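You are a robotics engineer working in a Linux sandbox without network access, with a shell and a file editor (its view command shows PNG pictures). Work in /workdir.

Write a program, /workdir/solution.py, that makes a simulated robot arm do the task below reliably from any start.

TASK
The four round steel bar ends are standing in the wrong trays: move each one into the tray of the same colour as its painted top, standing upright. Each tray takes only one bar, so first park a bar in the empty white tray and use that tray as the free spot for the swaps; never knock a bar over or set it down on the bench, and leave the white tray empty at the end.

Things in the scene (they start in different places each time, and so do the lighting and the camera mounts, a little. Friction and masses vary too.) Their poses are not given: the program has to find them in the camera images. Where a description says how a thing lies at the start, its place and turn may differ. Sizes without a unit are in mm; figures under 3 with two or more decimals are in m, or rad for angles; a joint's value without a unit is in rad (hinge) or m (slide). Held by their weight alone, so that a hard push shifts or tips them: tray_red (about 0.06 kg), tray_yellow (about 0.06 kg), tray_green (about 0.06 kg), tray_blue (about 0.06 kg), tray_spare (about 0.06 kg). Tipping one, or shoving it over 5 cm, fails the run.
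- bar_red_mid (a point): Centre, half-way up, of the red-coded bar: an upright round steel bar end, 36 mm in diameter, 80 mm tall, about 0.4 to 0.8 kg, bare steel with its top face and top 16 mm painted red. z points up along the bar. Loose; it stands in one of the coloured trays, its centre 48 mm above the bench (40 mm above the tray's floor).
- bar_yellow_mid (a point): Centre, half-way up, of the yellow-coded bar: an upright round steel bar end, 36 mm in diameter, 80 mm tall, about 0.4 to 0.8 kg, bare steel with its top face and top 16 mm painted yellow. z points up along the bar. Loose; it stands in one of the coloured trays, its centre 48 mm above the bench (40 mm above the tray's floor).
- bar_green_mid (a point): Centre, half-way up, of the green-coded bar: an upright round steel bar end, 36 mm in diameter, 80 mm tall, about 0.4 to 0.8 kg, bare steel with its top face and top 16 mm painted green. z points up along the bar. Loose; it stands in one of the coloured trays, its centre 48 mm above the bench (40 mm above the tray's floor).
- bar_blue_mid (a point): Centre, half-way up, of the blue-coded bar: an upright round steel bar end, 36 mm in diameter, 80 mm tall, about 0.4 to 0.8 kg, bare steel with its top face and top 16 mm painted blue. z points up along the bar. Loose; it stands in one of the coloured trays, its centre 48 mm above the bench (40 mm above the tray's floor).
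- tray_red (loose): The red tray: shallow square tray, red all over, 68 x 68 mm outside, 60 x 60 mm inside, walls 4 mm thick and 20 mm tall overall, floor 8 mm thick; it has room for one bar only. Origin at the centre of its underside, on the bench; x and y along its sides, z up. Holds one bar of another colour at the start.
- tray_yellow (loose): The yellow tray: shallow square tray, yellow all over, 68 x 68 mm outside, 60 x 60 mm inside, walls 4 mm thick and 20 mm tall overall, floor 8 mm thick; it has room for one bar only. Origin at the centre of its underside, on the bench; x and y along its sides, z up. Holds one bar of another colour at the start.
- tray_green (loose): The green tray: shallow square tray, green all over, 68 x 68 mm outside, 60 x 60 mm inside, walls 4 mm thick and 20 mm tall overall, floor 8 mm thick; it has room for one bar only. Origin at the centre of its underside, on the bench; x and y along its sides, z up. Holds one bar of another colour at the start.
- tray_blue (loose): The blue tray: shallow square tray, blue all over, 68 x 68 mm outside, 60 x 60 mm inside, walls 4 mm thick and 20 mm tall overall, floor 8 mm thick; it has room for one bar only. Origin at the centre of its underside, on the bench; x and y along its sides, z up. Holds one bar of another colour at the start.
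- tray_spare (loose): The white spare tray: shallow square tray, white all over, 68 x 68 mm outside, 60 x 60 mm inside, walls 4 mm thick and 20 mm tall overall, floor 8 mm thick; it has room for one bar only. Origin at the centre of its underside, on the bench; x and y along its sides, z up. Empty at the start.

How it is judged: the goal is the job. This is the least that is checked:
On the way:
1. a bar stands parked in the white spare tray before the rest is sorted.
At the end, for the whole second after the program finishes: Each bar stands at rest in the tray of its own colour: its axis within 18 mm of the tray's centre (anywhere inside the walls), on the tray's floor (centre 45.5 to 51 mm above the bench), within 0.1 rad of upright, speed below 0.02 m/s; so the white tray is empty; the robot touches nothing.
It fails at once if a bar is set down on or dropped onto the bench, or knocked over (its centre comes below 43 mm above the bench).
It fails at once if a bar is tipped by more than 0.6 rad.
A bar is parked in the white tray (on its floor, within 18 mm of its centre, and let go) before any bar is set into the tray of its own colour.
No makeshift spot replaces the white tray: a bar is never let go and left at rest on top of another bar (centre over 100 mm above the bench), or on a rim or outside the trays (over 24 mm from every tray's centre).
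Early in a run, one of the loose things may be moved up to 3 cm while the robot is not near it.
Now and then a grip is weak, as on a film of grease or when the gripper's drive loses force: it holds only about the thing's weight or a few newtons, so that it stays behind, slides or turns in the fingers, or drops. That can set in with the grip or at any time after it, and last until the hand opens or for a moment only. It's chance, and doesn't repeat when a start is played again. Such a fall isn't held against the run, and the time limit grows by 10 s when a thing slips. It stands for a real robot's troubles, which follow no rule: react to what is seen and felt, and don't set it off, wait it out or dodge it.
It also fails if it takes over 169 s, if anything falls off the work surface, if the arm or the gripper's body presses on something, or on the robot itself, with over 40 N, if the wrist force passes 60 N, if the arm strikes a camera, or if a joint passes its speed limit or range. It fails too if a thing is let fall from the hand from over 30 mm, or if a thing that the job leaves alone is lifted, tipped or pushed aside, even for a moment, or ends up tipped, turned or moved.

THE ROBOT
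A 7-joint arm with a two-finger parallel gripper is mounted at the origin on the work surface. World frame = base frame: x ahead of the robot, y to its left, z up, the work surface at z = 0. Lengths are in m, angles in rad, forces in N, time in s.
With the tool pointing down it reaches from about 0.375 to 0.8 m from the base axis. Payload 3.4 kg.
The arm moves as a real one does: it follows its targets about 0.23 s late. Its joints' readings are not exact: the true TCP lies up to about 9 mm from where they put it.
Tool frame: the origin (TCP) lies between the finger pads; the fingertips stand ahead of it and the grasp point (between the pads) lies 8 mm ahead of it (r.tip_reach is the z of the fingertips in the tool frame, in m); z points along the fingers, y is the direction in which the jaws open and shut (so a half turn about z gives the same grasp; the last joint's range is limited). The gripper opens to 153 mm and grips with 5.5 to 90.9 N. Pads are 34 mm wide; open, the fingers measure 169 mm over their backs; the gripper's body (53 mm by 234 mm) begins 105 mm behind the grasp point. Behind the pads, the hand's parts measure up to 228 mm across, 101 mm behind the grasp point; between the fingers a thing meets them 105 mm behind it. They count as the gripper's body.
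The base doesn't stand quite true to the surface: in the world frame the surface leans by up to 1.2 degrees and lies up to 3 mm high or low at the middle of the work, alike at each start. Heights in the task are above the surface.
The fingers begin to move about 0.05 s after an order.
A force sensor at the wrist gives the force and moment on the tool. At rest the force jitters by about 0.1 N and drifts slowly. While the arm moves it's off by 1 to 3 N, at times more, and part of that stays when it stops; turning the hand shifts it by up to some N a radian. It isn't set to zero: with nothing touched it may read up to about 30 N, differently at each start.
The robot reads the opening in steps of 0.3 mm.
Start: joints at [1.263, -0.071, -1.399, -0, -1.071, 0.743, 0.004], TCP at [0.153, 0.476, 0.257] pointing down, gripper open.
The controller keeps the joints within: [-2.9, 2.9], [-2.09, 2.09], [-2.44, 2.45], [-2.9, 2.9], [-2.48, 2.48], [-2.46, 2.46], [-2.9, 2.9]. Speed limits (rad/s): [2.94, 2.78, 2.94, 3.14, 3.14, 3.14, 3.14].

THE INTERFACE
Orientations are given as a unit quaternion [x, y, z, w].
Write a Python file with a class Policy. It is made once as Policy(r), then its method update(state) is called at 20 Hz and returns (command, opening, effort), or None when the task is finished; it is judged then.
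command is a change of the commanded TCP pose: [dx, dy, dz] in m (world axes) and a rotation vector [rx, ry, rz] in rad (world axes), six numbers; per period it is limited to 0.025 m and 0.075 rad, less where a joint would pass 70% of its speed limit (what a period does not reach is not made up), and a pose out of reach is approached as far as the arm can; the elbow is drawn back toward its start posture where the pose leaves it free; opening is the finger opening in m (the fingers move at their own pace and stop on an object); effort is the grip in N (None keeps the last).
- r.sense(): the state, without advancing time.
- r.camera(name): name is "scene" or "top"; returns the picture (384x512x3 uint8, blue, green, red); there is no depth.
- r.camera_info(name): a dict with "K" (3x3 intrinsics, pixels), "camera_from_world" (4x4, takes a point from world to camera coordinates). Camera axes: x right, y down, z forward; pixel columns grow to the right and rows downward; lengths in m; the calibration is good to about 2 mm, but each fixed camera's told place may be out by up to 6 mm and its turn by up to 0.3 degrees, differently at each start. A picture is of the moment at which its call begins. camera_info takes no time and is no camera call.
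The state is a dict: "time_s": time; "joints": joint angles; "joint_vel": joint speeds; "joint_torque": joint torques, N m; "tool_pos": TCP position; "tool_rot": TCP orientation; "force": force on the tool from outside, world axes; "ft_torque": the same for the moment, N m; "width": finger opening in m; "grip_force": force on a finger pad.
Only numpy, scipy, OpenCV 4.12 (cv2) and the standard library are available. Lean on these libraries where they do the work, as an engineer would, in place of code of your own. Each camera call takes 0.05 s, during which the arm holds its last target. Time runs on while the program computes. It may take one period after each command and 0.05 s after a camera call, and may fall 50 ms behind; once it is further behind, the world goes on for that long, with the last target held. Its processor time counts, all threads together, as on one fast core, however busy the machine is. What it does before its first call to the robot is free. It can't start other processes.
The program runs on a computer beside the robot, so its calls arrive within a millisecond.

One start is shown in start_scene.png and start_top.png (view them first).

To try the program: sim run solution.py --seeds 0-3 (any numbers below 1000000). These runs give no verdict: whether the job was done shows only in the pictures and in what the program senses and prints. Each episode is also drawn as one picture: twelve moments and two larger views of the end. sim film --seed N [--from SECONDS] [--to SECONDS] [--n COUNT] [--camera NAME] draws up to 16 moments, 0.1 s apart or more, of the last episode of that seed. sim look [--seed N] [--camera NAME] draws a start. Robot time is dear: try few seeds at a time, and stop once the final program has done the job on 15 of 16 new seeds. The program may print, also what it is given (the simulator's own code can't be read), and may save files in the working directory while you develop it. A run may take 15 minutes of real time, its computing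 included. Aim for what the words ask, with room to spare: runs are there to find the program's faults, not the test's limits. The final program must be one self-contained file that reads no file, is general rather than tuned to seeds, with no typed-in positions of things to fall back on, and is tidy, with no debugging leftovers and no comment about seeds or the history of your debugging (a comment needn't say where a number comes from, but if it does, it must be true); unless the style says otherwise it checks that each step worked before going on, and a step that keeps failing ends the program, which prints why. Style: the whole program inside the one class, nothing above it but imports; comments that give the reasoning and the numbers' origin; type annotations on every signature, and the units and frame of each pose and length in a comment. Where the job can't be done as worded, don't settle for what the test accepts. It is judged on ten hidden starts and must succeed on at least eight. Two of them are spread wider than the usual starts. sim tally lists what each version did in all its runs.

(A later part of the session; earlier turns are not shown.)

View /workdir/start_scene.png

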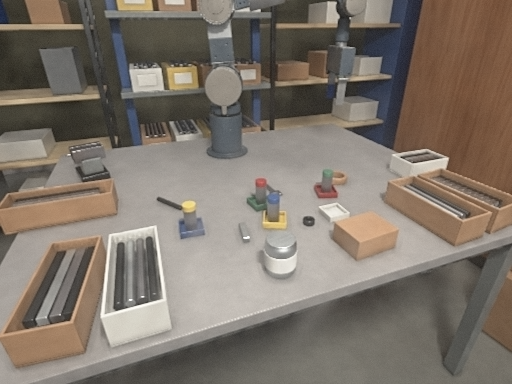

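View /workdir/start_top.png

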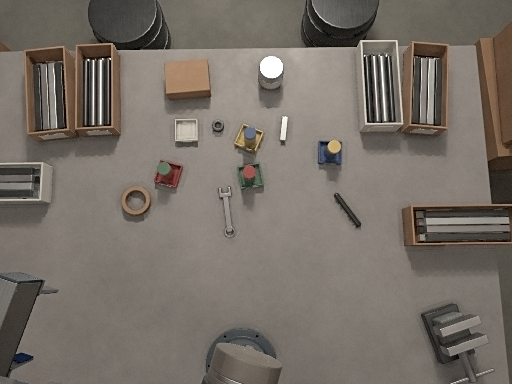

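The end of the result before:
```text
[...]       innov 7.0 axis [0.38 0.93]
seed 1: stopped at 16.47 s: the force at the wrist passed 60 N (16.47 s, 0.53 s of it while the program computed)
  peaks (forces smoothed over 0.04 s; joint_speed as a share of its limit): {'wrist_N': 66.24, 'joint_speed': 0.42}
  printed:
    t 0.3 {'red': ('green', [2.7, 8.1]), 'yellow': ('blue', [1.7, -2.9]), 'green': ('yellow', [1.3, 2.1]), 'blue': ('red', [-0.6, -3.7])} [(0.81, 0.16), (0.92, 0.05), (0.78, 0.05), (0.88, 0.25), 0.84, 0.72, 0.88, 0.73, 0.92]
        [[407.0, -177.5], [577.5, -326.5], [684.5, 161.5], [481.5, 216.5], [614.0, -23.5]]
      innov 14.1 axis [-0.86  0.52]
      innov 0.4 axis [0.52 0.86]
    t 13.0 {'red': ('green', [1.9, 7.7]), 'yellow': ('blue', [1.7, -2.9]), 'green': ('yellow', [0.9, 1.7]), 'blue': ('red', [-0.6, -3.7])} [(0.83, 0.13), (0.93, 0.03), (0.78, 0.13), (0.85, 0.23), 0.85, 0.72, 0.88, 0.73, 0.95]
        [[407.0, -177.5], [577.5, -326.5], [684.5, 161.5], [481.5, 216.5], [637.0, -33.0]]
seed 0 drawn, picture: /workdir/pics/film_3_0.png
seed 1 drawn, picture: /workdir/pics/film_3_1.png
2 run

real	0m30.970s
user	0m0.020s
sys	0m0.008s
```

```bash
cd /workdir; ls -lt d; sim film --seed 1 --from 14.8 --to 16.5 --n 8; cat > show.py <<'E'
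import pickle,sys,numpy as np
np.set_printoptions(precision=2,suppress=True,linewidth=200)
_,_,log,sh=pickle.load(open(sys.argv[1],'rb'))
a,b=float(sys.argv[2]),float(sys.argv[3]); k=int(sys.argv[4]) if len(sys.argv)>4 else 1
for st,g,o,tag in [l for l in log if a<=l[0]['time_s']<=b][::k]:
    print('%.2f'%st['time_s'],tag,'gz %.1f'%(g[2]*1000),st['tool_pos']*1000,'F',st['force'],'T',st['ft_torque'],'o %.1f w %.1f g %.1f'%(o*1000,st['width']*1000,st['grip_force']))
E
python3 show.py $(ls d/run_28*|head -1) 17 28 | cut -c1-130
```

View /workdir/pics/film_3_0.png

```text
total 15028
-rw-r--r-- 1 agent agent  2731004 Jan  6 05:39 run_284763.pkl
-rw-r--r-- 1 agent agent   714466 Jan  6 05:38 run_267282.pkl
-rw-r--r-- 1 agent agent 11937402 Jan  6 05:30 probe.pkl
picture: /workdir/pics/part_0_1.png
17.04 approach gz 111.3 [637.42  84.04 136.64] F [  6.86  11.1  -18.5 ] T [ 0.56 -0.29  0.04] o 56.0 w 56.1 g 0.0
17.09 approach gz 105.5 [637.56  83.9  133.41] F [  7.1   11.33 -18.68] T [ 0.56 -0.3   0.05] o 56.0 w 56.1 g 0.0
17.14 approach gz 99.5 [637.43  83.69 129.2 ] F [  7.07  12.06 -19.09] T [ 0.56 -0.29  0.05] o 56.0 w 56.1 g 0.0
17.19 approach gz 93.7 [637.13  83.44 124.25] F [  7.02  11.24 -19.77] T [ 0.57 -0.29  0.04] o 56.0 w 56.1 g 0.0
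17.24 approach gz 88.0 [636.85  83.15 118.82] F [  6.75  10.93 -19.58] T [ 0.55 -0.28  0.04] o 56.0 w 56.1 g 0.0
17.29 approach gz 82.7 [636.58  82.91 113.13] F [  6.43  11.38 -19.97] T [ 0.56 -0.28  0.04] o 56.0 w 56.1 g 0.0
17.34 approach gz 77.8 [636.41  82.68 107.31] F [  6.76  11.02 -20.42] T [ 0.55 -0.28  0.03] o 56.0 w 56.1 g 0.0
17.39 approach gz 73.6 [636.38  82.48 101.57] F [  6.94  11.22 -20.18] T [ 0.55 -0.29  0.05] o 56.0 w 56.1 g 0.0
17.44 approach gz 70.0 [636.34  82.37  95.94] F [  6.5   10.87 -20.89] T [ 0.54 -0.27  0.04] o 56.0 w 56.1 g 0.0
17.49 approach gz 67.3 [636.35  82.24  90.5 ] F [  7.02  11.46 -20.81] T [ 0.54 -0.29  0.04] o 56.0 w 56.1 g 0.0
17.54 approach gz 65.6 [636.37  82.2   85.4 ] F [  6.84  12.01 -20.9 ] T [ 0.57 -0.29  0.05] o 56.0 w 56.1 g 0.0
17.59 approach gz 65.0 [636.38  82.13  80.71] F [  6.52  11.92 -20.74] T [ 0.57 -0.28  0.04] o 56.0 w 56.1 g 0.0
17.64 approach gz 65.0 [636.37  82.08  76.53] F [  7.25  11.81 -20.85] T [ 0.55 -0.29  0.04] o 56.0 w 56.1 g 0.0
17.69 approach gz 65.0 [636.31  82.07  73.  ] F [  6.23  11.76 -20.46] T [ 0.56 -0.28  0.04] o 56.0 w 56.1 g 0.0
17.74 approach gz 65.0 [636.28  82.04  70.3 ] F [  6.1   11.46 -20.38] T [ 0.56 -0.27  0.04] o 56.0 w 56.1 g 0.0
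17.79 approach gz 65.0 [636.32  82.03  68.43] F [  6.58  11.43 -20.17] T [ 0.56 -0.28  0.04] o 56.0 w 56.1 g 0.0
17.84 approach gz 65.0 [636.49  82.06  67.38] F [  6.7   11.84 -20.19] T [ 0.57 -0.28  0.03] o 56.0 w 56.1 g 0.0
17.89 approach gz 65.0 [636.8   82.1   66.93] F [  6.83  11.98 -20.25] T [ 0.57 -0.28  0.04] o 56.0 w 56.1 g 0.0
17.94 approach gz 65.0 [637.13  82.14  66.81] F [  6.84  11.61 -19.94] T [ 0.56 -0.28  0.04] o 56.0 w 56.1 g 0.0
17.99 approach gz 65.0 [637.38  82.18  66.81] F [  6.86  11.64 -19.81] T [ 0.55 -0.28  0.04] o 56.0 w 56.1 g 0.0
18.04 approach gz 65.0 [637.51  82.19  66.78] F [  7.01  11.51 -19.74] T [ 0.56 -0.3   0.05] o 56.0 w 56.1 g 0.0
18.09 feel gz 65.0 [637.55  82.21  66.7 ] F [  6.78  11.43 -19.61] T [ 0.56 -0.29  0.05] o 56.0 w 56.1 g 0.0
18.14 feel gz 65.0 [637.51  82.18  66.54] F [  6.85  11.42 -19.67] T [ 0.57 -0.29  0.05] o 56.0 w 56.1 g 0.0
18.19 feel gz 65.0 [637.42  82.19  66.33] F [  6.75  11.28 -19.9 ] T [ 0.56 -0.29  0.04] o 56.0 w 56.1 g 0.0
18.24 feel gz 65.0 [637.35  82.16  66.15] F [  6.67  11.23 -20.18] T [ 0.56 -0.28  0.05] o 56.0 w 56.1 g 0.0
18.29 feel gz 65.0 [637.31  82.13  65.99] F [  7.    11.41 -19.96] T [ 0.56 -0.29  0.04] o 54.8 w 56.1 g 0.0
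18.34 feel gz 65.0 [637.25  82.17  65.87] F [  6.89  11.15 -19.97] T [ 0.56 -0.29  0.04] o 53.6 w 56.1 g 0.0
18.39 feel gz 65.0 [637.29  82.15  65.84] F [  6.88  11.15 -19.88] T [ 0.54 -0.28  0.04] o 52.4 w 55.3 g 0.0
18.44 feel gz 65.0 [637.3   82.16  65.76] F [  6.94  11.29 -19.95] T [ 0.55 -0.29  0.04] o 51.2 w 54.2 g 0.0
18.49 feel gz 65.0 [637.32  82.16  65.76] F [  6.93  11.26 -19.82] T [ 0.54 -0.28  0.05] o 50.0 w 53.1 g 0.0
18.54 feel gz 65.0 [637.29  82.17  65.71] F [  6.94  11.27 -19.76] T [ 0.55 -0.29  0.05] o 48.8 w 51.8 g 0.0
18.59 feel gz 65.0 [637.22  82.14  65.69] F [  6.78  11.33 -19.67] T [ 0.55 -0.29  0.04] o 47.6 w 50.7 g 0.0
18.64 feel gz 65.0 [637.12  82.13  65.64] F [  6.62  11.27 -19.81] T [ 0.56 -0.29  0.04] o 46.4 w 49.4 g 0.0
18.69 feel gz 65.0 [637.03  82.12  65.59] F [  6.73  11.31 -19.98] T [ 0.56 -0.29  0.05] o 45.2 w 48.3 g 0.0
18.74 feel gz 65.0 [636.99  82.12  65.58] F [  6.73  11.25 -19.86] T [ 0.56 -0.28  0.04] o 44.0 w 47.0 g 0.0
18.79 feel gz 65.0 [636.93  82.11  65.54] F [  6.88  11.28 -19.98] T [ 0.56 -0.28  0.04] o 42.8 w 45.9 g 0.0
18.84 feel gz 65.0 [636.9   82.08  65.52] F [  6.64  11.38 -20.17] T [ 0.57 -0.29  0.05] o 41.6 w 44.6 g 0.0
18.89 feel gz 65.0 [636.85  82.11  65.5 ] F [  6.95  11.36 -19.9 ] T [ 0.54 -0.28  0.04] o 40.4 w 43.5 g 0.0
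18.94 feel gz 65.0 [636.83  82.09  65.48] F [  7.18   9.7  -19.66] T [ 0.22 -0.34  0.06] o 45.2 w 42.2 g 0.7
18.99 feel gz 65.0 [636.83  81.97  65.46] F [  7.01  10.02 -19.67] T [ 0.3  -0.34  0.05] o 45.2 w 41.1 g 0.5
19.04 feel gz 65.0 [636.78  81.98  65.43] F [  6.83  11.07 -20.03] T [ 0.55 -0.29  0.04] o 45.2 w 43.5 g 0.0
19.09 feel gz 65.0 [636.76  81.98  65.41] F [  6.87  11.03 -20.13] T [ 0.55 -0.29  0.05] o 45.2 w 44.6 g 0.0
19.14 feel gz 65.0 [636.7   82.06  65.36] F [  6.73  10.94 -20.1 ] T [ 0.53 -0.29  0.04] o 45.2 w 44.9 g 0.0
19.19 feel gz 65.0 [636.6   82.53  65.33] F [  6.52  11.36 -20.03] T [ 0.55 -0.28  0.04] o 45.2 w 45.1 g 0.0
19.24 feel gz 65.0 [636.55  83.21  65.34] F [  6.42  11.62 -19.94] T [ 0.57 -0.29  0.04] o 45.2 w 45.1 g 0.0
19.29 grip gz 65.0 [636.54  83.91  65.4 ] F [  6.56  11.38 -20.28] T [ 0.57 -0.29  0.05] o 0.0 w 45.1 g 0.0
19.34 grip gz 65.0 [636.53  84.46  65.45] F [  6.65  10.67 -21.2 ] T [ 0.39 -0.3   0.04] o 0.0 w 45.1 g 0.4
19.39 grip gz 65.0 [636.48  84.74  65.46] F [  6.75  10.31 -21.13] T [ 0.31 -0.32  0.04] o 0.0 w 40.3 g 0.5
19.44 grip gz 65.0 [636.46  85.06  65.43] F [  6.49  12.06 -21.65] T [ 0.52 -0.28  0.03] o 0.0 w 35.2 g 60.0
19.49 grip gz 65.0 [636.44  85.2   65.44] F [  7.    10.2  -21.31] T [ 0.27 -0.33  0.05] o 0.0 w 35.2 g 60.0
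19.54 grip gz 65.0 [636.45  85.26  65.45] F [  6.88  10.37 -21.47] T [ 0.28 -0.33  0.04] o 0.0 w 35.2 g 60.0
19.59 grip gz 65.0 [636.42  85.28  65.44] F [  6.87  10.68 -21.72] T [ 0.31 -0.33  0.05] o 0.0 w 35.2 g 60.0
19.64 grip gz 65.0 [636.44  85.31  65.45] F [  6.84  10.93 -21.8 ] T [ 0.33 -0.32  0.05] o 0.0 w 35.2 g 60.0
19.69 grip gz 65.0 [636.43  85.32  65.44] F [  6.99  10.73 -22.07] T [ 0.34 -0.31  0.05] o 0.0 w 35.2 g 60.0
19.74 grip gz 65.0 [636.43  85.35  65.45] F [  6.74  10.74 -22.28] T [ 0.35 -0.32  0.04] o 0.0 w 35.2 g 60.0
19.79 grip gz 65.0 [636.43  85.38  65.45] F [  6.77  10.97 -22.44] T [ 0.36 -0.32  0.05] o 0.0 w 35.2 g 60.0
19.84 grip gz 65.0 [636.43  85.4   65.45] F [  6.94  11.   -22.74] T [ 0.37 -0.32  0.05] o 0.0 w 35.2 g 60.0
19.89 lift gz 65.7 [636.43  85.43  65.44] F [  6.83  10.97 -22.86] T [ 0.38 -0.31  0.04] o 0.0 w 35.2 g 60.0
19.94 lift gz 67.6 [636.42  85.45  65.45] F [  6.85  11.04 -23.09] T [ 0.4  -0.32  0.04] o 0.0 w 35.2 g 60.0
19.99 lift gz 70.6 [636.43  85.46  65.48] F [  7.09  11.13 -23.69] T [ 0.44 -0.33  0.04] o 0.0 w 35.2 g 60.0
20.04 lift gz 74.6 [636.37  85.48  65.47] F [  6.86  11.48 -25.24] T [ 0.55 -0.34  0.05] o 0.0 w 35.2 g 60.0
20.09 lift gz 79.5 [636.26  85.46  65.57] F [  6.86  11.49 -25.77] T [ 0.56 -0.31  0.05] o 0.0 w 35.2 g 60.0
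20.14 lift gz 85.1 [636.11  85.46  66.04] F [  7.07  11.22 -26.27] T [ 0.58 -0.37  0.05] o 0.0 w 35.2 g 60.0
20.19 lift gz 91.3 [635.65  85.4   67.39] F [  6.8   11.34 -26.24] T [ 0.56 -0.31  0.04] o 0.0 w 35.2 g 60.0
20.24 lift gz 98.1 [635.35  85.36  69.98] F [  6.17  11.14 -26.75] T [ 0.55 -0.3   0.04] o 0.0 w 35.2 g 60.0
20.29 lift gz 105.2 [635.39  85.37  73.77] F [  6.58  11.41 -26.32] T [ 0.55 -0.3   0.05] o 0.0 w 35.2 g 60.0
20.34 lift gz 112.5 [635.72  85.41  78.65] F [  6.78  10.99 -26.49] T [ 0.55 -0.31  0.04] o 0.0 w 35.2 g 60.0
20.39 lift gz 120.0 [636.16  85.48  84.44] F [  6.98  11.78 -25.71] T [ 0.57 -0.33  0.04] o 0.0 w 35.2 g 60.0
20.44 lift gz 127.5 [636.57  85.52  90.78] F [  6.9   11.97 -25.54] T [ 0.56 -0.33  0.05] o 0.0 w 35.2 g 60.0
20.49 lift gz 134.8 [636.91  85.58  97.56] F [  6.07  11.35 -26.  ] T [ 0.56 -0.32  0.04] o 0.0 w 35.2 g 60.0
20.54 lift gz 141.9 [637.13  85.61 104.57] F [  6.86  11.55 -25.37] T [ 0.57 -0.33  0.04] o 0.0 w 35.2 g 60.0
20.59 lift gz 148.7 [637.27  85.61 111.71] F [  7.54  11.39 -26.15] T [ 0.57 -0.31  0.04] o 0.0 w 35.2 g 60.0
20.64 lift gz 154.9 [637.32  85.63 118.91] F [  7.19  10.79 -26.03] T [ 0.55 -0.32  0.04] o 0.0 w 35.2 g 60.0
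20.69 lift gz 160.5 [637.33  85.63 126.06] F [  7.46  11.5  -26.  ] T [ 0.56 -0.31  0.04] o 0.0 w 35.2 g 60.0
20.74 lift gz 165.4 [637.35  85.63 133.14] F [  5.89  11.2  -26.23] T [ 0.56 -0.3   0.04] o 0.0 w 35.2 g 60.0
20.79 lift gz 169.4 [637.37  85.63 140.01] F [  6.57  10.91 -25.29] T [ 0.55 -0.31  0.05] o 0.0 w 35.2 g 60.0
20.84 lift gz 172.4 [637.4   85.64 146.57] F [  6.74  11.28 -25.13] T [ 0.55 -0.31  0.04] o 0.0 w 35.2 g 60.0
20.89 lift gz 174.3 [637.44  85.65 152.68] F [  6.98  10.82 -25.46] T [ 0.56 -0.31  0.04] o 0.0 w 35.2 g 60.0
20.94 lift gz 175.0 [637.42  85.65 158.21] F [  6.34  10.77 -25.21] T [ 0.57 -0.31  0.05] o 0.0 w 35.2 g 60.0
20.99 carry gz 175.0 [637.45  85.65 163.07] F [  6.64  10.86 -24.72] T [ 0.55 -0.31  0.04] o 0.0 w 35.2 g 60.0
21.04 carry gz 175.0 [637.43  85.67 167.11] F [  6.32  11.21 -24.89] T [ 0.55 -0.31  0.04] o 0.0 w 35.2 g 60.0
21.09 carry gz 175.0 [637.42  85.65 170.19] F [  7.37  11.17 -24.84] T [ 0.55 -0.32  0.04] o 0.0 w 35.2 g 60.0
21.14 carry gz 175.0 [637.28  85.82 172.25] F [  7.04  11.23 -24.67] T [ 0.48 -0.35  0.04] o 0.0 w 35.2 g 60.0
21.19 carry gz 175.0 [636.8   86.65 173.44] F [  7.49  10.29 -24.58] T [ 0.41 -0.38  0.05] o 0.0 w 35.2 g 60.0
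21.24 carry gz 175.0 [635.76  88.85 174.04] F [  7.69   9.76 -25.03] T [ 0.35 -0.37  0.05] o 0.0 w 35.2 g 60.0
21.29 carry gz 175.0 [634.18  92.8  174.43] F [  7.49  10.6  -25.73] T [ 0.35 -0.42  0.05] o 0.0 w 35.2 g 60.0
21.34 carry gz 175.0 [631.66  98.7  174.67] F [  7.49   9.56 -25.06] T [ 0.34 -0.38  0.04] o 0.0 w 35.2 g 60.0
21.39 carry gz 175.0 [628.64 106.48 174.76] F [  6.84  10.47 -25.83] T [ 0.38 -0.36  0.05] o 0.0 w 35.2 g 60.0
21.44 carry gz 175.0 [625.17 115.89 174.85] F [  6.56  10.47 -25.06] T [ 0.44 -0.38  0.05] o 0.0 w 35.2 g 60.0
21.49 carry gz 175.0 [621.03 126.42 174.92] F [  6.49  10.86 -26.  ] T [ 0.5  -0.37  0.05] o 0.0 w 35.2 g 60.0
21.54 carry gz 175.0 [616.33 137.56 175.01] F [  6.13  11.58 -24.87] T [ 0.53 -0.35  0.06] o 0.0 w 35.2 g 60.0
21.59 carry gz 175.0 [611.27 149.03 175.08] F [  6.67  11.97 -25.85] T [ 0.58 -0.33  0.05] o 0.0 w 35.2 g 60.0
21.64 carry gz 175.0 [605.99 160.39 175.13] F [  7.07  13.03 -25.61] T [ 0.63 -0.3   0.05] o 0.0 w 35.2 g 60.0
21.69 carry gz 175.0 [600.61 171.41 175.2 ] F [  5.91  12.38 -25.07] T [ 0.66 -0.28  0.06] o 0.0 w 35.2 g 60.0
21.74 carry gz 175.0 [595.32 181.7  175.24] F [  6.72  12.84 -25.51] T [ 0.7  -0.25  0.06] o 0.0 w 35.2 g 60.0
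21.79 lower gz 174.2 [590.33 190.92 175.26] F [  6.18  13.52 -25.07] T [ 0.73 -0.22  0.06] o 0.0 w 35.2 g 60.0
21.89 lower gz 172.0 [582.65 204.82 175.37] F [  5.95  12.59 -25.72] T [ 0.79 -0.16  0.07] o 0.0 w 35.2 g 60.0
21.94 lower gz 168.5 [580.44 208.88 175.44] F [  6.19  13.56 -24.94] T [ 0.77 -0.15  0.07] o 0.0 w 35.2 g 60.0
21.99 lower gz 163.9 [579.3  211.28 175.46] F [  5.96  12.44 -24.98] T [ 0.71 -0.17  0.06] o 0.0 w 35.2 g 60.0
22.04 lower gz 158.4 [578.99 212.5  175.15] F [  6.41  12.27 -24.77] T [ 0.67 -0.24  0.06] o 0.0 w 35.2 g 60.0
22.09 lower gz 152.2 [579.01 212.96 174.17] F [  6.76  11.79 -24.85] T [ 0.62 -0.26  0.07] o 0.0 w 35.2 g 60.0
22.14 lower gz 145.4 [578.94 213.05 172.42] F [  6.97  11.74 -24.74] T [ 0.57 -0.25  0.07] o 0.0 w 35.2 g 60.0
22.19 lower gz 138.3 [579.   213.11 169.57] F [  6.84  11.95 -24.88] T [ 0.57 -0.25  0.07] o 0.0 w 35.2 g 60.0
22.24 lower gz 131.0 [579.04 213.23 165.52] F [  6.35  11.64 -24.06] T [ 0.58 -0.27  0.07] o 0.0 w 35.2 g 60.0
22.29 lower gz 123.7 [578.87 213.29 160.3 ] F [  6.87  11.8  -24.68] T [ 0.57 -0.28  0.07] o 0.0 w 35.2 g 60.0
22.34 lower gz 116.6 [578.47 213.38 154.15] F [  6.8  12.  -25.1] T [ 0.58 -0.27  0.07] o 0.0 w 35.2 g 60.0
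22.39 lower gz 109.8 [578.02 213.47 147.38] F [  6.34  12.2  -25.59] T [ 0.57 -0.25  0.07] o 0.0 w 35.2 g 60.0
22.44 lower gz 103.6 [577.63 213.6  140.3 ] F [  6.33  11.98 -25.48] T [ 0.57 -0.26  0.07] o 0.0 w 35.2 g 60.0
22.49 lower gz 98.1 [577.32 213.7  133.11] F [  6.01  11.59 -25.66] T [ 0.58 -0.26  0.07] o 0.0 w 35.2 g 60.0
22.54 lower gz 93.5 [577.13 213.78 126.02] F [  6.5   11.84 -26.03] T [ 0.58 -0.26  0.07] o 0.0 w 35.2 g 60.0
22.59 lower gz 90.0 [577.05 213.85 119.18] F [  5.92  11.7  -25.14] T [ 0.58 -0.26  0.07] o 0.0 w 35.2 g 60.0
22.64 lower gz 87.8 [576.98 213.91 112.72] F [  5.86  11.25 -25.82] T [ 0.58 -0.27  0.07] o 0.0 w 35.2 g 60.0
22.69 lower gz 87.0 [576.95 213.96 106.77] F [  6.57  11.49 -25.49] T [ 0.59 -0.28  0.07] o 0.0 w 35.2 g 60.0
22.74 lower gz 87.0 [576.92 214.   101.49] F [  6.51  11.69 -25.39] T [ 0.6  -0.28  0.06] o 0.0 w 35.2 g 60.0
22.79 lower gz 87.0 [576.85 214.03  97.01] F [  6.9   11.79 -26.48] T [ 0.59 -0.29  0.07] o 0.0 w 35.2 g 60.0
22.84 lower gz 87.0 [576.83 214.03  93.55] F [  7.07  11.96 -26.51] T [ 0.58 -0.26  0.07] o 0.0 w 35.2 g 60.0
22.89 lower gz 87.0 [576.83 214.03  91.17] F [  6.94  12.25 -26.22] T [ 0.58 -0.26  0.07] o 0.0 w 35.2 g 60.0
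22.94 lower gz 87.0 [577.03 214.13  89.81] F [  6.43  11.86 -25.92] T [ 0.58 -0.26  0.07] o 0.0 w 35.2 g 60.0
22.99 lower gz 87.0 [577.41 214.24  89.23] F [  6.42  11.57 -25.79] T [ 0.57 -0.26  0.07] o 0.0 w 35.2 g 60.0
23.04 lower gz 87.0 [577.84 214.42  89.09] F [  6.72  11.28 -25.41] T [ 0.56 -0.27  0.07] o 0.0 w 35.2 g 60.0
23.09 lower gz 87.0 [578.21 214.54  89.11] F [  6.81  11.27 -25.31] T [ 0.57 -0.29  0.07] o 0.0 w 35.2 g 60.0
23.14 lower gz 87.0 [578.37 214.61  89.09] F [  6.82  11.51 -25.4 ] T [ 0.57 -0.27  0.07] o 0.0 w 35.2 g 60.0
23.19 lower gz 87.0 [578.39 214.64  88.98] F [  6.6   11.37 -25.3 ] T [ 0.58 -0.26  0.07] o 0.0 w 35.2 g 60.0
23.24 lower gz 87.0 [578.28 214.59  88.77] F [  6.51  11.34 -25.2 ] T [ 0.57 -0.26  0.07] o 0.0 w 35.2 g 60.0
23.29 lower gz 87.0 [578.14 214.53  88.53] F [  6.68  11.68 -25.34] T [ 0.58 -0.26  0.07] o 0.0 w 35.2 g 60.0
23.34 lower gz 87.0 [577.98 214.45  88.28] F [  6.81  11.57 -25.55] T [ 0.57 -0.26  0.08] o 0.0 w 35.2 g 60.0
23.39 touch gz 86.4 [577.87 214.42  88.06] F [  6.55  11.63 -25.63] T [ 0.58 -0.26  0.07] o 0.0 w 35.2 g 60.0
23.44 touch gz 85.8 [577.8  214.38  87.91] F [  6.54  11.8  -25.59] T [ 0.57 -0.25  0.06] o 0.0 w 35.2 g 60.0
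23.49 touch gz 85.2 [577.75 214.36  87.82] F [  6.82  11.85 -25.36] T [ 0.58 -0.26  0.07] o 0.0 w 35.2 g 60.0
23.54 touch gz 84.6 [577.76 214.37  87.7 ] F [  6.67  11.75 -25.23] T [ 0.58 -0.27  0.07] o 0.0 w 35.2 g 60.0
23.59 touch gz 84.0 [577.84 214.4   87.5 ] F [  7.1   11.51 -25.22] T [ 0.57 -0.27  0.07] o 0.0 w 35.2 g 60.0
23.64 touch gz 83.4 [577.84 214.41  87.13] F [  6.59  11.45 -25.41] T [ 0.57 -0.27  0.07] o 0.0 w 35.2 g 60.0
23.69 touch gz 82.8 [577.83 214.4   86.66] F [  6.11  11.26 -25.19] T [ 0.57 -0.27  0.07] o 0.0 w 35.2 g 60.0
23.74 touch gz 82.2 [577.76 214.36  86.08] F [  6.7   11.55 -25.46] T [ 0.57 -0.26  0.06] o 0.0 w 35.2 g 60.0
23.79 touch gz 81.6 [577.65 214.36  85.41] F [  6.76  11.67 -25.34] T [ 0.57 -0.26  0.06] o 0.0 w 35.2 g 60.0
23.84 touch gz 81.0 [577.58 214.32  84.76] F [  6.91  11.57 -25.44] T [ 0.58 -0.27  0.06] o 0.0 w 35.2 g 60.0
23.89 touch gz 80.4 [577.56 214.31  84.16] F [  6.74  11.56 -25.72] T [ 0.58 -0.26  0.07] o 0.0 w 35.2 g 60.0
23.94 touch gz 79.8 [577.56 214.31  83.55] F [  7.13  11.76 -25.46] T [ 0.59 -0.27  0.07] o 0.0 w 35.2 g 60.0
23.99 touch gz 79.2 [577.58 214.31  82.98] F [  6.6   11.62 -25.73] T [ 0.59 -0.26  0.07] o 0.0 w 35.2 g 60.0
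24.04 touch gz 78.6 [577.59 214.33  82.4 ] F [  6.62  11.78 -25.85] T [ 0.58 -0.27  0.07] o 0.0 w 35.2 g 60.0
24.09 touch gz 78.0 [577.6  214.33  81.83] F [  6.84  11.6  -25.86] T [ 0.58 -0.27  0.06] o 0.0 w 35.2 g 60.0
24.14 touch gz 77.4 [577.62 214.31  81.25] F [  6.86  11.65 -25.55] T [ 0.58 -0.28  0.07] o 0.0 w 35.2 g 60.0
24.19 touch gz 76.8 [577.65 214.34  80.69] F [  6.8   11.53 -25.49] T [ 0.58 -0.27  0.07] o 0.0 w 35.2 g 60.0
24.24 touch gz 76.2 [577.65 214.33  80.08] F [  7.33  11.45 -25.4 ] T [ 0.57 -0.28  0.08] o 0.0 w 35.2 g 60.0
24.29 touch gz 75.6 [577.64 214.32  79.46] F [  7.02  11.38 -25.59] T [ 0.58 -0.27  0.07] o 0.0 w 35.2 g 60.0
24.34 touch gz 75.0 [577.65 214.32  78.87] F [  6.84  11.1  -25.16] T [ 0.57 -0.27  0.08] o 0.0 w 35.2 g 60.0
24.39 touch gz 74.4 [577.63 214.33  78.26] F [  6.7   11.5  -25.31] T [ 0.57 -0.26  0.06] o 0.0 w 35.2 g 60.0
24.44 touch gz 73.8 [577.65 214.34  77.7 ] F [  6.51  11.25 -25.18] T [ 0.57 -0.27  0.07] o 0.0 w 35.2 g 60.0
24.49 touch gz 73.2 [577.64 214.33  77.09] F [  6.56  11.48 -25.42] T [ 0.58 -0.25  0.07] o 0.0 w 35.2 g 60.0
24.54 touch gz 72.6 [577.64 214.34  76.49] F [  6.56  11.69 -25.25] T [ 0.58 -0.27  0.07] o 0.0 w 35.2 g 60.0
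24.59 touch gz 72.0 [577.63 214.33  75.87] F [  6.81  11.93 -24.9 ] T [ 0.58 -0.26  0.07] o 0.0 w 35.2 g 60.0
24.64 touch gz 71.4 [577.62 214.35  75.27] F [  6.58  11.95 -25.36] T [ 0.58 -0.26  0.07] o 0.0 w 35.2 g 60.0
24.69 touch gz 70.8 [577.64 214.34  74.69] F [  6.34  11.95 -25.31] T [ 0.59 -0.25  0.06] o 0.0 w 35.2 g 60.0
24.74 touch gz 70.2 [577.64 214.32  74.08] F [  6.09  11.48 -25.34] T [ 0.58 -0.25  0.07] o 0.0 w 35.2 g 60.0
24.79 touch gz 69.6 [577.63 214.33  73.48] F [  6.19  11.64 -25.35] T [ 0.59 -0.26  0.07] o 0.0 w 35.2 g 60.0
24.84 touch gz 69.0 [577.65 214.35  72.88] F [  6.96  11.82 -25.43] T [ 0.58 -0.26  0.07] o 0.0 w 35.2 g 60.0
24.89 touch gz 68.4 [577.64 214.34  72.29] F [  6.51  11.86 -25.66] T [ 0.58 -0.25  0.07] o 0.0 w 35.2 g 60.0
24.94 touch gz 67.8 [577.62 214.32  71.66] F [  6.64  11.84 -25.71] T [ 0.58 -0.26  0.07] o 0.0 w 35.2 g 60.0
24.99 touch gz 67.2 [577.64 214.34  71.08] F [  6.49  11.3  -25.57] T [ 0.58 -0.27  0.07] o 0.0 w 35.2 g 60.0
25.04 touch gz 66.6 [577.64 214.31  70.48] F [  6.72  11.33 -25.71] T [ 0.57 -0.27  0.07] o 0.0 w 35.2 g 60.0
25.09 touch gz 66.0 [577.65 214.34  69.9 ] F [  6.74  11.78 -25.8 ] T [ 0.59 -0.27  0.07] o 0.0 w 35.2 g 60.0
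25.14 touch gz 65.4 [577.63 214.34  69.28] F [  6.68  11.38 -25.47] T [ 0.58 -0.27  0.08] o 0.0 w 35.2 g 60.0
25.19 touch gz 64.8 [577.65 214.34  68.68] F [  6.72  11.57 -25.72] T [ 0.59 -0.27  0.07] o 0.0 w 35.2 g 60.0
25.24 touch gz 64.2 [577.64 214.32  68.08] F [  6.75  11.2  -25.42] T [ 0.57 -0.27  0.06] o 0.0 w 35.2 g 60.0
25.29 touch gz 63.6 [577.64 214.34  67.5 ] F [  6.75  11.55 -25.35] T [ 0.58 -0.27  0.08] o 0.0 w 35.2 g 60.0
25.34 touch gz 63.0 [577.66 214.33  66.91] F [  6.35  11.72 -25.52] T [ 0.59 -0.26  0.07] o 0.0 w 35.2 g 60.0
25.39 touch gz 62.4 [577.63 214.33  66.27] F [  6.76  11.57 -25.49] T [ 0.58 -0.27  0.08] o 0.0 w 35.2 g 60.0
25.44 touch gz 61.8 [577.63 214.34  65.69] F [  6.76  11.72 -25.59] T [ 0.59 -0.27  0.07] o 0.0 w 35.2 g 60.0
25.49 touch gz 61.2 [577.63 214.34  65.07] F [  7.04  11.86 -25.32] T [ 0.57 -0.27  0.07] o 0.0 w 35.2 g 60.0
25.54 touch gz 64.1 [577.68 214.37  64.56] F [  6.19  12.09 -13.58] T [0.57 0.06 0.04] o 0.0 w 35.2 g 60.0
25.59 touch gz 64.1 [577.75 214.38  64.53] F [ 3.34 10.91 -6.63] T [0.32 0.75 0.04] o 0.0 w 35.2 g 60.0
25.64 touch gz 64.1 [577.76 214.38  64.53] F [ 3.19 11.06 -6.88] T [0.33 0.74 0.04] o 0.0 w 35.2 g 60.0
25.69 touch gz 64.1 [577.74 214.38  64.53] F [ 3.11 10.91 -7.31] T [0.32 0.76 0.05] o 0.0 w 35.2 g 60.0
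25.74 touch gz 64.1 [577.76 214.4   64.54] F [  4.05  11.01 -11.17] T [0.33 0.55 0.06] o 0.0 w 35.2 g 60.0
25.79 touch gz 64.1 [577.81 214.42  64.55] F [  4.62  11.02 -13.21] T [0.37 0.36 0.06] o 0.0 w 35.2 g 60.0
25.84 touch gz 64.1 [577.81 214.4   64.56] F [  4.44  11.06 -13.61] T [0.36 0.37 0.07] o 0.0 w 35.2 g 60.0
25.89 release gz 64.1 [577.83 214.4   64.56] F [  4.51  11.09 -14.2 ] T [0.36 0.38 0.07] o 56.0 w 35.2 g 60.0
25.94 release gz 64.1 [577.9  214.41  64.54] F [  6.89  11.13 -21.6 ] T [ 0.42 -0.28  0.07] o 56.0 w 35.5 g 20.0
25.99 release gz 64.1 [577.92 214.44  64.55] F [  6.71  11.48 -19.52] T [ 0.57 -0.25  0.06] o 56.0 w 40.3 g 0.0
26.04 release gz 64.1 [577.92 214.41  64.53] F [  6.76  11.55 -19.2 ] T [ 0.56 -0.24  0.07] o 56.0 w 49.1 g 0.0
26.09 release gz 64.1 [577.93 214.44  64.56] F [  6.73  11.49 -19.49] T [ 0.57 -0.24  0.07] o 56.0 w 53.7 g 0.0
26.14 release gz 64.1 [577.92 214.42  64.55] F [  6.74  11.54 -19.65] T [ 0.56 -0.23  0.06] o 56.0 w 55.3 g 0.0
26.19 release gz 64.1 [577.91 214.42  64.54] F [  6.54  11.63 -19.72] T [ 0.57 -0.23  0.07] o 56.0 w 55.8 g 0.0
26.24 release gz 65.6 [577.89 214.44  64.54] F [  6.56  11.52 -19.59] T [ 0.56 -0.23  0.07] o 56.0 w 55.8 g 0.0
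26.29 release gz 69.7 [577.9  214.43  64.53] F [  6.72  11.59 -19.79] T [ 0.58 -0.23  0.07] o 56.0 w 56.1 g 0.0
26.34 release gz 75.9 [577.86 214.41  64.54] F [  6.7   11.4  -19.76] T [ 0.57 -0.23  0.07] o 56.0 w 56.1 g 0.0
26.39 release gz 83.7 [577.73 214.37  64.6 ] F [  6.7   11.42 -19.77] T [ 0.57 -0.23  0.07] o 56.0 w 56.1 g 0.0
26.44 release gz 92.6 [577.47 214.27  65.2 ] F [  6.94  11.29 -20.44] T [ 0.58 -0.26  0.07] o 56.0 w 56.1 g 0.0
26.49 release gz 102.0 [576.86 214.03  67.04] F [  6.7   11.73 -20.48] T [ 0.57 -0.24  0.07] o 56.0 w 56.1 g 0.0
26.54 release gz 111.4 [576.34 213.85  70.58] F [  6.75  11.88 -21.51] T [ 0.57 -0.23  0.07] o 56.0 w 56.1 g 0.0
26.59 release gz 120.3 [576.28 213.82  76.  ] F [  5.93  11.45 -20.63] T [ 0.57 -0.22  0.07] o 56.0 w 56.1 g 0.0
26.64 release gz 128.1 [576.66 213.96  83.16] F [  6.36  12.34 -20.78] T [ 0.58 -0.23  0.06] o 56.0 w 56.1 g 0.0
26.69 release gz 134.4 [577.29 214.2   91.6 ] F [  6.43  12.36 -20.58] T [ 0.58 -0.23  0.07] o 56.0 w 56.1 g 0.0
26.74 release gz 138.5 [578.09 214.51 100.8 ] F [  6.2   11.17 -20.22] T [ 0.57 -0.25  0.08] o 56.0 w 56.1 g 0.0
26.79 release gz 140.0 [578.83 214.78 110.05] F [  5.75  11.78 -19.99] T [ 0.57 -0.25  0.07] o 56.0 w 56.1 g 0.0
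26.84 look gz 140.2 [579.41 214.97 118.68] F [  5.05  11.57 -19.38] T [ 0.58 -0.23  0.07] o 56.0 w 56.1 g 0.0
26.89 look gz 140.9 [579.84 215.13 126.22] F [  6.64  12.53 -19.45] T [ 0.58 -0.23  0.07] o 56.0 w 56.1 g 0.0
26.94 look gz 142.0 [580.07 215.26 132.15] F [  6.72  11.97 -18.75] T [ 0.57 -0.25  0.07] o 56.0 w 56.1 g 0.0
26.99 look gz 143.4 [579.91 215.36 136.13] F [  6.66  11.36 -18.94] T [ 0.56 -0.26  0.07] o 56.0 w 56.1 g 0.0
27.04 look gz 145.3 [579.09 215.76 138.39] F [  7.1   10.98 -18.91] T [ 0.53 -0.28  0.07] o 56.0 w 56.1 g 0.0
27.09 look gz 147.4 [577.34 216.87 139.42] F [  7.78  10.79 -20.33] T [ 0.5  -0.28  0.07] o 56.0 w 56.1 g 0.0
27.14 look gz 149.9 [574.88 219.19 140.16] F [  7.45  10.41 -20.25] T [ 0.5  -0.27  0.07] o 56.0 w 56.1 g 0.0
27.19 look gz 152.7 [571.77 223.03 141.12] F [  6.53  10.73 -19.44] T [ 0.49 -0.27  0.07] o 56.0 w 56.1 g 0.0
27.24 look gz 155.8 [567.87 228.39 142.45] F [  7.41  10.92 -20.5 ] T [ 0.5  -0.3   0.07] o 56.0 w 56.1 g 0.0
27.29 look gz 159.1 [563.08 235.23 144.31] F [  7.53  10.9  -21.2 ] T [ 0.5  -0.29  0.07] o 56.0 w 56.1 g 0.0
27.34 look gz 162.6 [557.4  243.41 146.59] F [  7.35  12.04 -20.3 ] T [ 0.52 -0.28  0.07] o 56.0 w 56.1 g 0.0
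27.39 look gz 166.4 [550.81 252.64 149.22] F [  6.91  11.37 -20.83] T [ 0.54 -0.27  0.07] o 56.0 w 56.1 g 0.0
27.44 look gz 170.3 [543.26 262.76 152.06] F [  7.21  10.89 -20.19] T [ 0.54 -0.28  0.08] o 56.0 w 56.1 g 0.0
27.49 look gz 174.4 [534.69 273.65 155.12] F [  7.29  12.17 -19.01] T [ 0.56 -0.28  0.08] o 56.0 w 56.1 g 0.0
27.54 look gz 178.6 [525.12 285.15 158.32] F [  8.06  11.52 -20.39] T [ 0.56 -0.28  0.08] o 56.0 w 56.1 g 0.0
27.59 look gz 182.9 [514.54 297.15 161.7 ] F [  6.96  12.75 -19.66] T [ 0.57 -0.26  0.08] o 56.0 w 56.1 g 0.0
27.64 look gz 187.2 [503.04 309.49 165.3 ] F [  6.65  12.02 -19.04] T [ 0.57 -0.25  0.09] o 56.0 w 56.1 g 0.0
27.69 look gz 191.7 [490.64 322.05 169.14] F [  7.07  11.46 -20.94] T [ 0.58 -0.24  0.09] o 56.0 w 56.1 g 0.0
27.74 look gz 196.2 [477.38 334.68 173.1 ] F [  6.71  11.74 -19.57] T [ 0.59 -0.22  0.1 ] o 56.0 w 56.1 g 0.0
27.79 look gz 200.7 [463.3  347.23 177.21] F [  7.19  12.9  -19.64] T [ 0.59 -0.21  0.09] o 56.0 w 56.1 g 0.0
27.84 look gz 205.1 [448.52 359.54 181.47] F [  6.14  12.   -19.07] T [ 0.6  -0.21  0.1 ] o 56.0 w 56.1 g 0.0
27.89 look gz 209.6 [433.06 371.5  185.78] F [  7.61  11.34 -20.25] T [ 0.61 -0.2   0.11] o 56.0 w 56.1 g 0.0
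27.94 look gz 214.0 [417.08 383.03 190.19] F [  6.2   10.91 -19.88] T [ 0.61 -0.19  0.1 ] o 56.0 w 56.1 g 0.0
27.99 look gz 218.3 [400.64 393.99 194.62] F [  6.95  12.51 -19.88] T [ 0.62 -0.17  0.11] o 56.0 w 56.1 g 0.0
```

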